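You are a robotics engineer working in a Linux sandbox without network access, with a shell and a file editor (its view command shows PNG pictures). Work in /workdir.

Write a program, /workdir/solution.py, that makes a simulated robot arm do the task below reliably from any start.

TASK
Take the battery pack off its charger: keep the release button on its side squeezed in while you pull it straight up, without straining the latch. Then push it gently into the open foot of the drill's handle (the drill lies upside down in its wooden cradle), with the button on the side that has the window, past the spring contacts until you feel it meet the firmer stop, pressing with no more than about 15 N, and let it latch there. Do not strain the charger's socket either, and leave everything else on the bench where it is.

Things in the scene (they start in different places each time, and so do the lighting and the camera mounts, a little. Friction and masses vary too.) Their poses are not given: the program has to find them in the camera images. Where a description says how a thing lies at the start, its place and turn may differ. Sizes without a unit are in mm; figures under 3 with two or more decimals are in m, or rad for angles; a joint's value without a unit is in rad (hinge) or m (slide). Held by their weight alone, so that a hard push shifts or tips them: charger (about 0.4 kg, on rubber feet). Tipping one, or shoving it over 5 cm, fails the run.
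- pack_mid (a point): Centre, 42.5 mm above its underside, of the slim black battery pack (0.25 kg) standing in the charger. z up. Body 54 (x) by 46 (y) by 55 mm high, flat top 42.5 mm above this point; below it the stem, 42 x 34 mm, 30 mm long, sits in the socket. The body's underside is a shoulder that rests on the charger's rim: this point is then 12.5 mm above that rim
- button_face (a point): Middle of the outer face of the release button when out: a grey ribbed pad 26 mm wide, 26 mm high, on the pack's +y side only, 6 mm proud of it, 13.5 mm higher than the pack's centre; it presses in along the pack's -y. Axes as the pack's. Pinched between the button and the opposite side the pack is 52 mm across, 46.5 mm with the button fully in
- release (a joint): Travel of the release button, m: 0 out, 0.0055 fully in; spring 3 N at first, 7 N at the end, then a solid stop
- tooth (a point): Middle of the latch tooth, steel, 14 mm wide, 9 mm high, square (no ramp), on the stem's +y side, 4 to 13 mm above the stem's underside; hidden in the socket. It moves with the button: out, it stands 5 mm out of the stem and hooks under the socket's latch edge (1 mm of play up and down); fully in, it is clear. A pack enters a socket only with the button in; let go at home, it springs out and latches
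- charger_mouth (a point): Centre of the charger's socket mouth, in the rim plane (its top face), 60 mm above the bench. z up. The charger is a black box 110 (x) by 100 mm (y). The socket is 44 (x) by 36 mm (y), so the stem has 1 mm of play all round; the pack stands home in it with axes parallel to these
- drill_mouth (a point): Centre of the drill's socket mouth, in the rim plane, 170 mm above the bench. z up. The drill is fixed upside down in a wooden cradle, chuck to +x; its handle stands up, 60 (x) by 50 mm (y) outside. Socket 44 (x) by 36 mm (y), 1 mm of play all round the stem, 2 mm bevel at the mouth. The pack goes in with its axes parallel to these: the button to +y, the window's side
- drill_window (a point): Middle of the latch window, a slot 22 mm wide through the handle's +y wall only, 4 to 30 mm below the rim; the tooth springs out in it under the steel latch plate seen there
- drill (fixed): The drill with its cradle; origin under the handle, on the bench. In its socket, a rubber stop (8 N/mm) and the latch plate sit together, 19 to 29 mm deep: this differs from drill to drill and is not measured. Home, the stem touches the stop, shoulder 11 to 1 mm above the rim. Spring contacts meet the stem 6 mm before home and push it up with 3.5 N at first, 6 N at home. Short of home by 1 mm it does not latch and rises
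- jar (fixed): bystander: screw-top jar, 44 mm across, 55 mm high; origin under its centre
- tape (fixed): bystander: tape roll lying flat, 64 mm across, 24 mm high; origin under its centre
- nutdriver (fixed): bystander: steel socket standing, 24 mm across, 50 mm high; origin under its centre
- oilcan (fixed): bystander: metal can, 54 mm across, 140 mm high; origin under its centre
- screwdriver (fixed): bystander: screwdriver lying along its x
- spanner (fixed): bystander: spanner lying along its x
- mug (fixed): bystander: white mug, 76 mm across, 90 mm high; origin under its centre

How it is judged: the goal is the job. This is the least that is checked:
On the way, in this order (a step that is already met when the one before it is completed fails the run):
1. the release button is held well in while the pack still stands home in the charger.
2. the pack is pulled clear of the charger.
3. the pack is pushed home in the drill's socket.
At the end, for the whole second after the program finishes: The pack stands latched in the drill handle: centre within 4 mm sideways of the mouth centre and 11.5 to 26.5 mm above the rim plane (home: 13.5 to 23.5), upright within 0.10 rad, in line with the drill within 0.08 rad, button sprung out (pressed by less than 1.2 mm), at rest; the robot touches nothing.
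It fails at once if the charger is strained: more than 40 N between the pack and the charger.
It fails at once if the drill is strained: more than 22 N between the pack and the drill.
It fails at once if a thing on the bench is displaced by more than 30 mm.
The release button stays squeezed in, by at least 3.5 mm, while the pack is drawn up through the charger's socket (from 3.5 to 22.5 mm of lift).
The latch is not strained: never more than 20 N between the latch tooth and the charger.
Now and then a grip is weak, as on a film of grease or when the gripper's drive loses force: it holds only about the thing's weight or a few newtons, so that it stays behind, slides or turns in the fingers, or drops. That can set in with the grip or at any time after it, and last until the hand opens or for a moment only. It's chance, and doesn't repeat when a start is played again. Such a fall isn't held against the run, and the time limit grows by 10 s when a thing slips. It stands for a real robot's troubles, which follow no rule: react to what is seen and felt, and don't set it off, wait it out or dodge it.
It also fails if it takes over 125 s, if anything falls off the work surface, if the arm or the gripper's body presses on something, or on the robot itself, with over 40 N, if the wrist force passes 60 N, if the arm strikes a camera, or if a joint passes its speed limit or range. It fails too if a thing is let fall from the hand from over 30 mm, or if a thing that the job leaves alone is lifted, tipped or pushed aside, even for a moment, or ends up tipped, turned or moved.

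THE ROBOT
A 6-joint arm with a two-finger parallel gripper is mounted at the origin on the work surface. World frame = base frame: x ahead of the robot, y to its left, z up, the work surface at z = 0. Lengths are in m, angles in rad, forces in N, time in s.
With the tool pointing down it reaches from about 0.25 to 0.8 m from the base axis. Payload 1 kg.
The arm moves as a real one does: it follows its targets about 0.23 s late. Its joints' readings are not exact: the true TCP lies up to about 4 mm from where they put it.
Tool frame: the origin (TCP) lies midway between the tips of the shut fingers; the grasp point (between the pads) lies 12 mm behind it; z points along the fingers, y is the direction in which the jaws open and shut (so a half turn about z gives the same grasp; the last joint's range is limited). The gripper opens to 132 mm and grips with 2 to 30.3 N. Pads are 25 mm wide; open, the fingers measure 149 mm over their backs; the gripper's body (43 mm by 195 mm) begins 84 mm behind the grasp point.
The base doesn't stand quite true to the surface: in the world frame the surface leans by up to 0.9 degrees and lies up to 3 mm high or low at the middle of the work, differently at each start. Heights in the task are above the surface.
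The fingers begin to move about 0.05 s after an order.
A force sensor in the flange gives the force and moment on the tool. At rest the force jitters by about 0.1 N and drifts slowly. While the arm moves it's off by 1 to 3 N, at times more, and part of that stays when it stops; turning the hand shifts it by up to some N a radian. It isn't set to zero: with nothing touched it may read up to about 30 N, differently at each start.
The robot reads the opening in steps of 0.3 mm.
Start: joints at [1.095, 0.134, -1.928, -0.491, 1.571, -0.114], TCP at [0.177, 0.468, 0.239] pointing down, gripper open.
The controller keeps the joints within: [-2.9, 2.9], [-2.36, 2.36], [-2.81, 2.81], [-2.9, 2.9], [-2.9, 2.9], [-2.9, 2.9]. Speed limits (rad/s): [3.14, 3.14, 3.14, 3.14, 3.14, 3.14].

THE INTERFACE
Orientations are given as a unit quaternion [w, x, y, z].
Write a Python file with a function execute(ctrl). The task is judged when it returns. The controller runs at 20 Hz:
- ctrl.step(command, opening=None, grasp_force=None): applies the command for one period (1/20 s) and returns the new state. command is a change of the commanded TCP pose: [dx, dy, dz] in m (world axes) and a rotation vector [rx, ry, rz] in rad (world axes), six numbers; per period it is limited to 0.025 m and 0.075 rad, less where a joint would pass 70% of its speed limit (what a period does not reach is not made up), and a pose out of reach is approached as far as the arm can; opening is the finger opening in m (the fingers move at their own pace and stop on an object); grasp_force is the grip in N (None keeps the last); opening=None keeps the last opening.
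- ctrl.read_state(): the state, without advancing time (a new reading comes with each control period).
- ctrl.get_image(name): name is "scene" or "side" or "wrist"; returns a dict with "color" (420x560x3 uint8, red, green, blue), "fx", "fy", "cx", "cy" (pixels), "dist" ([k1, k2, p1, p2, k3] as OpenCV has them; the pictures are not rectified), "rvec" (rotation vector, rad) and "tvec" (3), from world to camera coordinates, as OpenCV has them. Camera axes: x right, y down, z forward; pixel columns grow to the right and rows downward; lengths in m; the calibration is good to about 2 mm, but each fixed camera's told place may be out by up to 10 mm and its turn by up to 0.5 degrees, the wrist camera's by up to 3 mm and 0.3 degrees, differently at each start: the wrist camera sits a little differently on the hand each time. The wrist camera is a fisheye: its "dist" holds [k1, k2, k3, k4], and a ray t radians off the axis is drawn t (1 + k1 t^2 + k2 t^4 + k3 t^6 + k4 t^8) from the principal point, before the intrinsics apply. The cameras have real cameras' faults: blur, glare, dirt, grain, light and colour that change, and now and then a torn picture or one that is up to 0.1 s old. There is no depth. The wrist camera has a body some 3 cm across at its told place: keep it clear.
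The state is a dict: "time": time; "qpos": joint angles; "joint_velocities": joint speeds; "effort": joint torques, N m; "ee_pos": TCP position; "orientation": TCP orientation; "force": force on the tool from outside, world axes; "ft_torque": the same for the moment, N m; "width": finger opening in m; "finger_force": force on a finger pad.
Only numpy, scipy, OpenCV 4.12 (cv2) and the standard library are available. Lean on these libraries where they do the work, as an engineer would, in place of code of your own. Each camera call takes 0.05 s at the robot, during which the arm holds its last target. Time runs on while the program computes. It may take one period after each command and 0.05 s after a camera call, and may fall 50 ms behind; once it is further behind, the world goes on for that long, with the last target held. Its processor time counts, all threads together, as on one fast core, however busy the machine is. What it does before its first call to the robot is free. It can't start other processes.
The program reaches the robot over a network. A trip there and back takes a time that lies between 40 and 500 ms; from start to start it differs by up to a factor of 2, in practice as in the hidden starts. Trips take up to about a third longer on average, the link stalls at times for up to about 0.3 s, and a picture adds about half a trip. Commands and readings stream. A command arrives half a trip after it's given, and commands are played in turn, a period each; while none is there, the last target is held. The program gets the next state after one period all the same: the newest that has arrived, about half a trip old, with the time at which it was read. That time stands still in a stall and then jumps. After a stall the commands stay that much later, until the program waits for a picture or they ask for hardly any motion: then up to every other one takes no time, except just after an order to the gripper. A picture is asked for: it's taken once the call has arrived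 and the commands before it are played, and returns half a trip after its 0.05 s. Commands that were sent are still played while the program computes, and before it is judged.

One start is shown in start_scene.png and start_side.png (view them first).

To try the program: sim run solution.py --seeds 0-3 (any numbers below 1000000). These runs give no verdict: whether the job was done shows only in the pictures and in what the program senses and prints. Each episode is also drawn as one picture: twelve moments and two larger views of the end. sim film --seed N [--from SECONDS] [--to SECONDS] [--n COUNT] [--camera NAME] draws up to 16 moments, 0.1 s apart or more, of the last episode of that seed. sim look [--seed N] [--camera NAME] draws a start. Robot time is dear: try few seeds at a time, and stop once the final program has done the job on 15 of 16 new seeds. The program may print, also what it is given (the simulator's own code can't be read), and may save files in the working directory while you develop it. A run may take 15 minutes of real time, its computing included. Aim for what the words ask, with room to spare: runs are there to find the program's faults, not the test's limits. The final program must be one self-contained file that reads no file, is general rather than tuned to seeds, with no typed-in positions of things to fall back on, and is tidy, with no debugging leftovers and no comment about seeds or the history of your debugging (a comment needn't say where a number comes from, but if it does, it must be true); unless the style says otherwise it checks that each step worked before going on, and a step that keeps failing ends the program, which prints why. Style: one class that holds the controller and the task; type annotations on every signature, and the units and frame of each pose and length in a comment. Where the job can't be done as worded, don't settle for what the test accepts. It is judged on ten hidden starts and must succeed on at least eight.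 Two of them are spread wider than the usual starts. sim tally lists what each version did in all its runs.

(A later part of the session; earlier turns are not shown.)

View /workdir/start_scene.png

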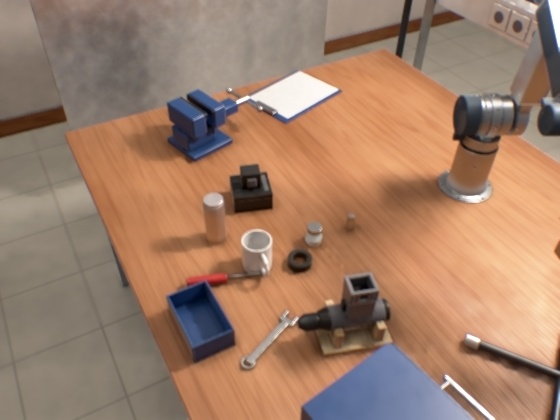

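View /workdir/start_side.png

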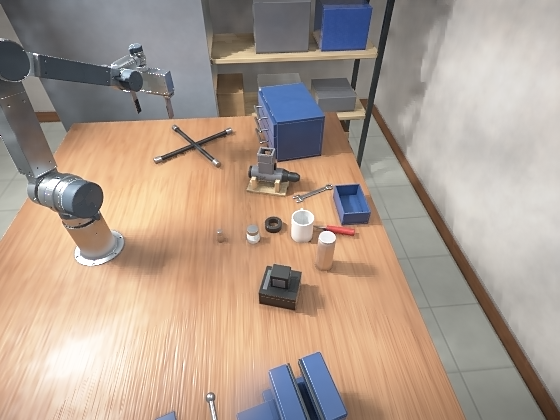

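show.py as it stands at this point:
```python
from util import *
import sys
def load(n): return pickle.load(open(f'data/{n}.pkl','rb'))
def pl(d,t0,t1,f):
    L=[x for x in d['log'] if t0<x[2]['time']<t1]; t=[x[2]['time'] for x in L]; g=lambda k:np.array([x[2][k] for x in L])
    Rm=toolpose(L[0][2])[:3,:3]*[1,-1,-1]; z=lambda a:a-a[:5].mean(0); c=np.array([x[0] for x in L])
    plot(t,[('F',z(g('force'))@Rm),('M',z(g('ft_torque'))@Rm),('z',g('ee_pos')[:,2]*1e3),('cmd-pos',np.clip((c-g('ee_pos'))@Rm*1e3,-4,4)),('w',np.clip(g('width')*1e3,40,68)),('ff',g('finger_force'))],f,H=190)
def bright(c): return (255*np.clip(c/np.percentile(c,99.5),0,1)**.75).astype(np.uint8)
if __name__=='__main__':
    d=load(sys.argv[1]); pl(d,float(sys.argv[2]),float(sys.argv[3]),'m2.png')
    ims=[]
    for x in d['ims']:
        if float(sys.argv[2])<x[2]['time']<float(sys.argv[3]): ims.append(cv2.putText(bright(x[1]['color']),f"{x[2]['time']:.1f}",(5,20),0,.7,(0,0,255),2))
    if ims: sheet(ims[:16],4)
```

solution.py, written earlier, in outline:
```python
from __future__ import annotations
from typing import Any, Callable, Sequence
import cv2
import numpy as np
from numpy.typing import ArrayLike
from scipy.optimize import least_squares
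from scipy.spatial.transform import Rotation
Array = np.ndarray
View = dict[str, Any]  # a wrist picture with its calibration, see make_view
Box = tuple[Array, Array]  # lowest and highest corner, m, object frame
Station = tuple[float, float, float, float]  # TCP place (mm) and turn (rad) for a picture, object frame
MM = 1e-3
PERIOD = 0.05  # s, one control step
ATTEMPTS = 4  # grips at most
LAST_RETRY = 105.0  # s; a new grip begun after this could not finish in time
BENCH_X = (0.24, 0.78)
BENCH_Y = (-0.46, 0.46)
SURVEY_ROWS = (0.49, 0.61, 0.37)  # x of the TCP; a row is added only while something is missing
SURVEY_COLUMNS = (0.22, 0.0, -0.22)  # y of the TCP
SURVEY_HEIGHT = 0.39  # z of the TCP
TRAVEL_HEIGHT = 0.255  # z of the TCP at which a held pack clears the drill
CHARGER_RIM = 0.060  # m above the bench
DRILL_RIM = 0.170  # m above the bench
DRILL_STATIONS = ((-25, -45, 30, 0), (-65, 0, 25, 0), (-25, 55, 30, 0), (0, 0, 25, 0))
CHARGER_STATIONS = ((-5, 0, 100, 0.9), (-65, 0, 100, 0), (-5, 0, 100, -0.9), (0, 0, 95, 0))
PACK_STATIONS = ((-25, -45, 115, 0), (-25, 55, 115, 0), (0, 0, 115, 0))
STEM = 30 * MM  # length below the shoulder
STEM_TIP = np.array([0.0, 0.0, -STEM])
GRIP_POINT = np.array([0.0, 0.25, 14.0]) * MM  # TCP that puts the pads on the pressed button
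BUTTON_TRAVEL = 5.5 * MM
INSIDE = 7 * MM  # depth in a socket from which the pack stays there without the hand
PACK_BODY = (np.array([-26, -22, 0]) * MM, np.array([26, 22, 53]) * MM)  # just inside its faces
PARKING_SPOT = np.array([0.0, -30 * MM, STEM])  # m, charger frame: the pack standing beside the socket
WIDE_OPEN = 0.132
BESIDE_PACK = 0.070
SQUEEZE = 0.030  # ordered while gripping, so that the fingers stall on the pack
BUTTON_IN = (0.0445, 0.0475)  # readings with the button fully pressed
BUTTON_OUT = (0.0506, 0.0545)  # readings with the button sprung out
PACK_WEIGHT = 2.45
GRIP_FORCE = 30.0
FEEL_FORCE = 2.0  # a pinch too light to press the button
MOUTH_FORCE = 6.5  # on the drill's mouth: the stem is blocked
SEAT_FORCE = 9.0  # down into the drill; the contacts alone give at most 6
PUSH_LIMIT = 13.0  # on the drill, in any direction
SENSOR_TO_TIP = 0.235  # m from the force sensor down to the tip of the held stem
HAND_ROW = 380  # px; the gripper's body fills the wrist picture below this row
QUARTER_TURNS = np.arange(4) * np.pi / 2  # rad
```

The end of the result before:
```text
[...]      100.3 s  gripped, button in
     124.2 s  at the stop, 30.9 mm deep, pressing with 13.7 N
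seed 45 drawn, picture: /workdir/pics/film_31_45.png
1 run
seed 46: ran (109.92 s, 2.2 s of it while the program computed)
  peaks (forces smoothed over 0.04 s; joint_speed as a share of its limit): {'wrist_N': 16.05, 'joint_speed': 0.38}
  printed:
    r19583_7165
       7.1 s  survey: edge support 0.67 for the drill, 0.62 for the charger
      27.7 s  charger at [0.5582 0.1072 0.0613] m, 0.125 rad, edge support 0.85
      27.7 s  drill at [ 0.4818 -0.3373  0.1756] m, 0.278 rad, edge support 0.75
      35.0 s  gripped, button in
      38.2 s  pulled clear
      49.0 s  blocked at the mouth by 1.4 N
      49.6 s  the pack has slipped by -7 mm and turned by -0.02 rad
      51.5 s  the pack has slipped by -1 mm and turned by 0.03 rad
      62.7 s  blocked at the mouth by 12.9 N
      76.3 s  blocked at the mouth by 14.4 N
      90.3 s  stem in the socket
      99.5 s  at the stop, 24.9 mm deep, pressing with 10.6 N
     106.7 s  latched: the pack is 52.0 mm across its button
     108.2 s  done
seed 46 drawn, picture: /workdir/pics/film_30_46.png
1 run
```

```bash
cd /workdir; cat > t14.py <<'E'
from show import *
from solution import *
for n in ('r19583_7156','r19583_7161','r19583_7165'):
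    d=load(n); D=d['drill']; print(n)
    for t,m in d['msg']:
        if 'blocked' in m or 'stem in' in m:
            L=[x[2] for x in d['log'] if t-4<x[2]['time']<=t]; F=np.array([s['force'] for s in L])@D[:3,:3]; M=np.array([s['ft_torque'] for s in L])@D[:3,:3]
            f=F[-4:].mean(0)-F[:20].mean(0); mm=M[-4:].mean(0)-M[:20].mean(0); p=transform(np.linalg.inv(D),L[-1]['ee_pos'])*1e3-[0,.25,44]
            print(round(t,1),m,'pos',p.round(1),f.round(1),mm.round(2),(np.array([-mm[1],mm[0]])-.235*f[:2])/f[2]*1e3//1)
a=load('r19583_7161'); pl(a,72,125,'m2.png'); pl(load('r19583_7165'),44,92,'m3.png')
b=load('r19583_7165');c=load('r19583_7156')
sheet([cv2.putText(bright(x[1]['color'])[60:400,130:430].copy(),f"{x[2]['time']:.0f}",(5,20),0,.7,(0,0,255),2) for x in a['ims'][11:]+b['ims'][11:]+c['ims'][13:20]],7)
E
python3 t14.py
```

View /workdir/m.png

View /workdir/m2.png

View /workdir/m3.png

```text
r19583_7156
48.5 blocked at the mouth by 9.9 N pos [ 0.5 -0.1  0.2] [-3.7  1.   9.5] [0.29 0.98 0.05] [-12.   5.]
60.1 blocked at the mouth by 9.0 N pos [-1.6 -2.7 -1.9] [1.1 1.3 8.7] [-0.14 -0.22 -0.05] [ -6. -51.]
70.0 blocked at the mouth by 9.0 N pos [-1.7 -0.1  0.1] [-3.5  0.7  8.5] [0.29 0.79 0.04] [ 2. 14.]
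80.9 blocked at the mouth by 10.8 N pos [ 0.4 -2.4 -1.1] [-4.1  0.3  9.3] [0.47 1.11 0.1 ] [-15.  43.]
91.9 blocked at the mouth by 10.0 N pos [ 2.9 -2.4 -0.2] [-4.8  1.4  8.7] [0.21 0.87 0.01] [ 30. -14.]
r19583_7161
85.1 blocked at the mouth by 6.5 N pos [ 0.4 -0.1 -8.6] [5.4 0.4 2.3] [-0.   -1.15  0.05] [-56. -47.]
r19583_7165
49.0 blocked at the mouth by 1.4 N pos [ 0.2 -0.2  1.1] [-0.5 -1.  -0. ] [-0.35  0.03  0.02] [-4625.  4644.]
62.7 blocked at the mouth by 12.9 N pos [ 0.9 -0.5  2.2] [-5.5  5.  10.3] [1.23 1.09 0.11] [18.  4.]
76.3 blocked at the mouth by 14.4 N pos [-1.2 -2.6  3.8] [-3.8  6.7 12.2] [ 1.62  0.93 -0.11] [-4.  4.]
90.3 stem in the socket pos [-1.5  0.  -0.6] [-0.7 -0.2 -1. ] [-0.    0.02  0.  ] [-136.  -43.]
```

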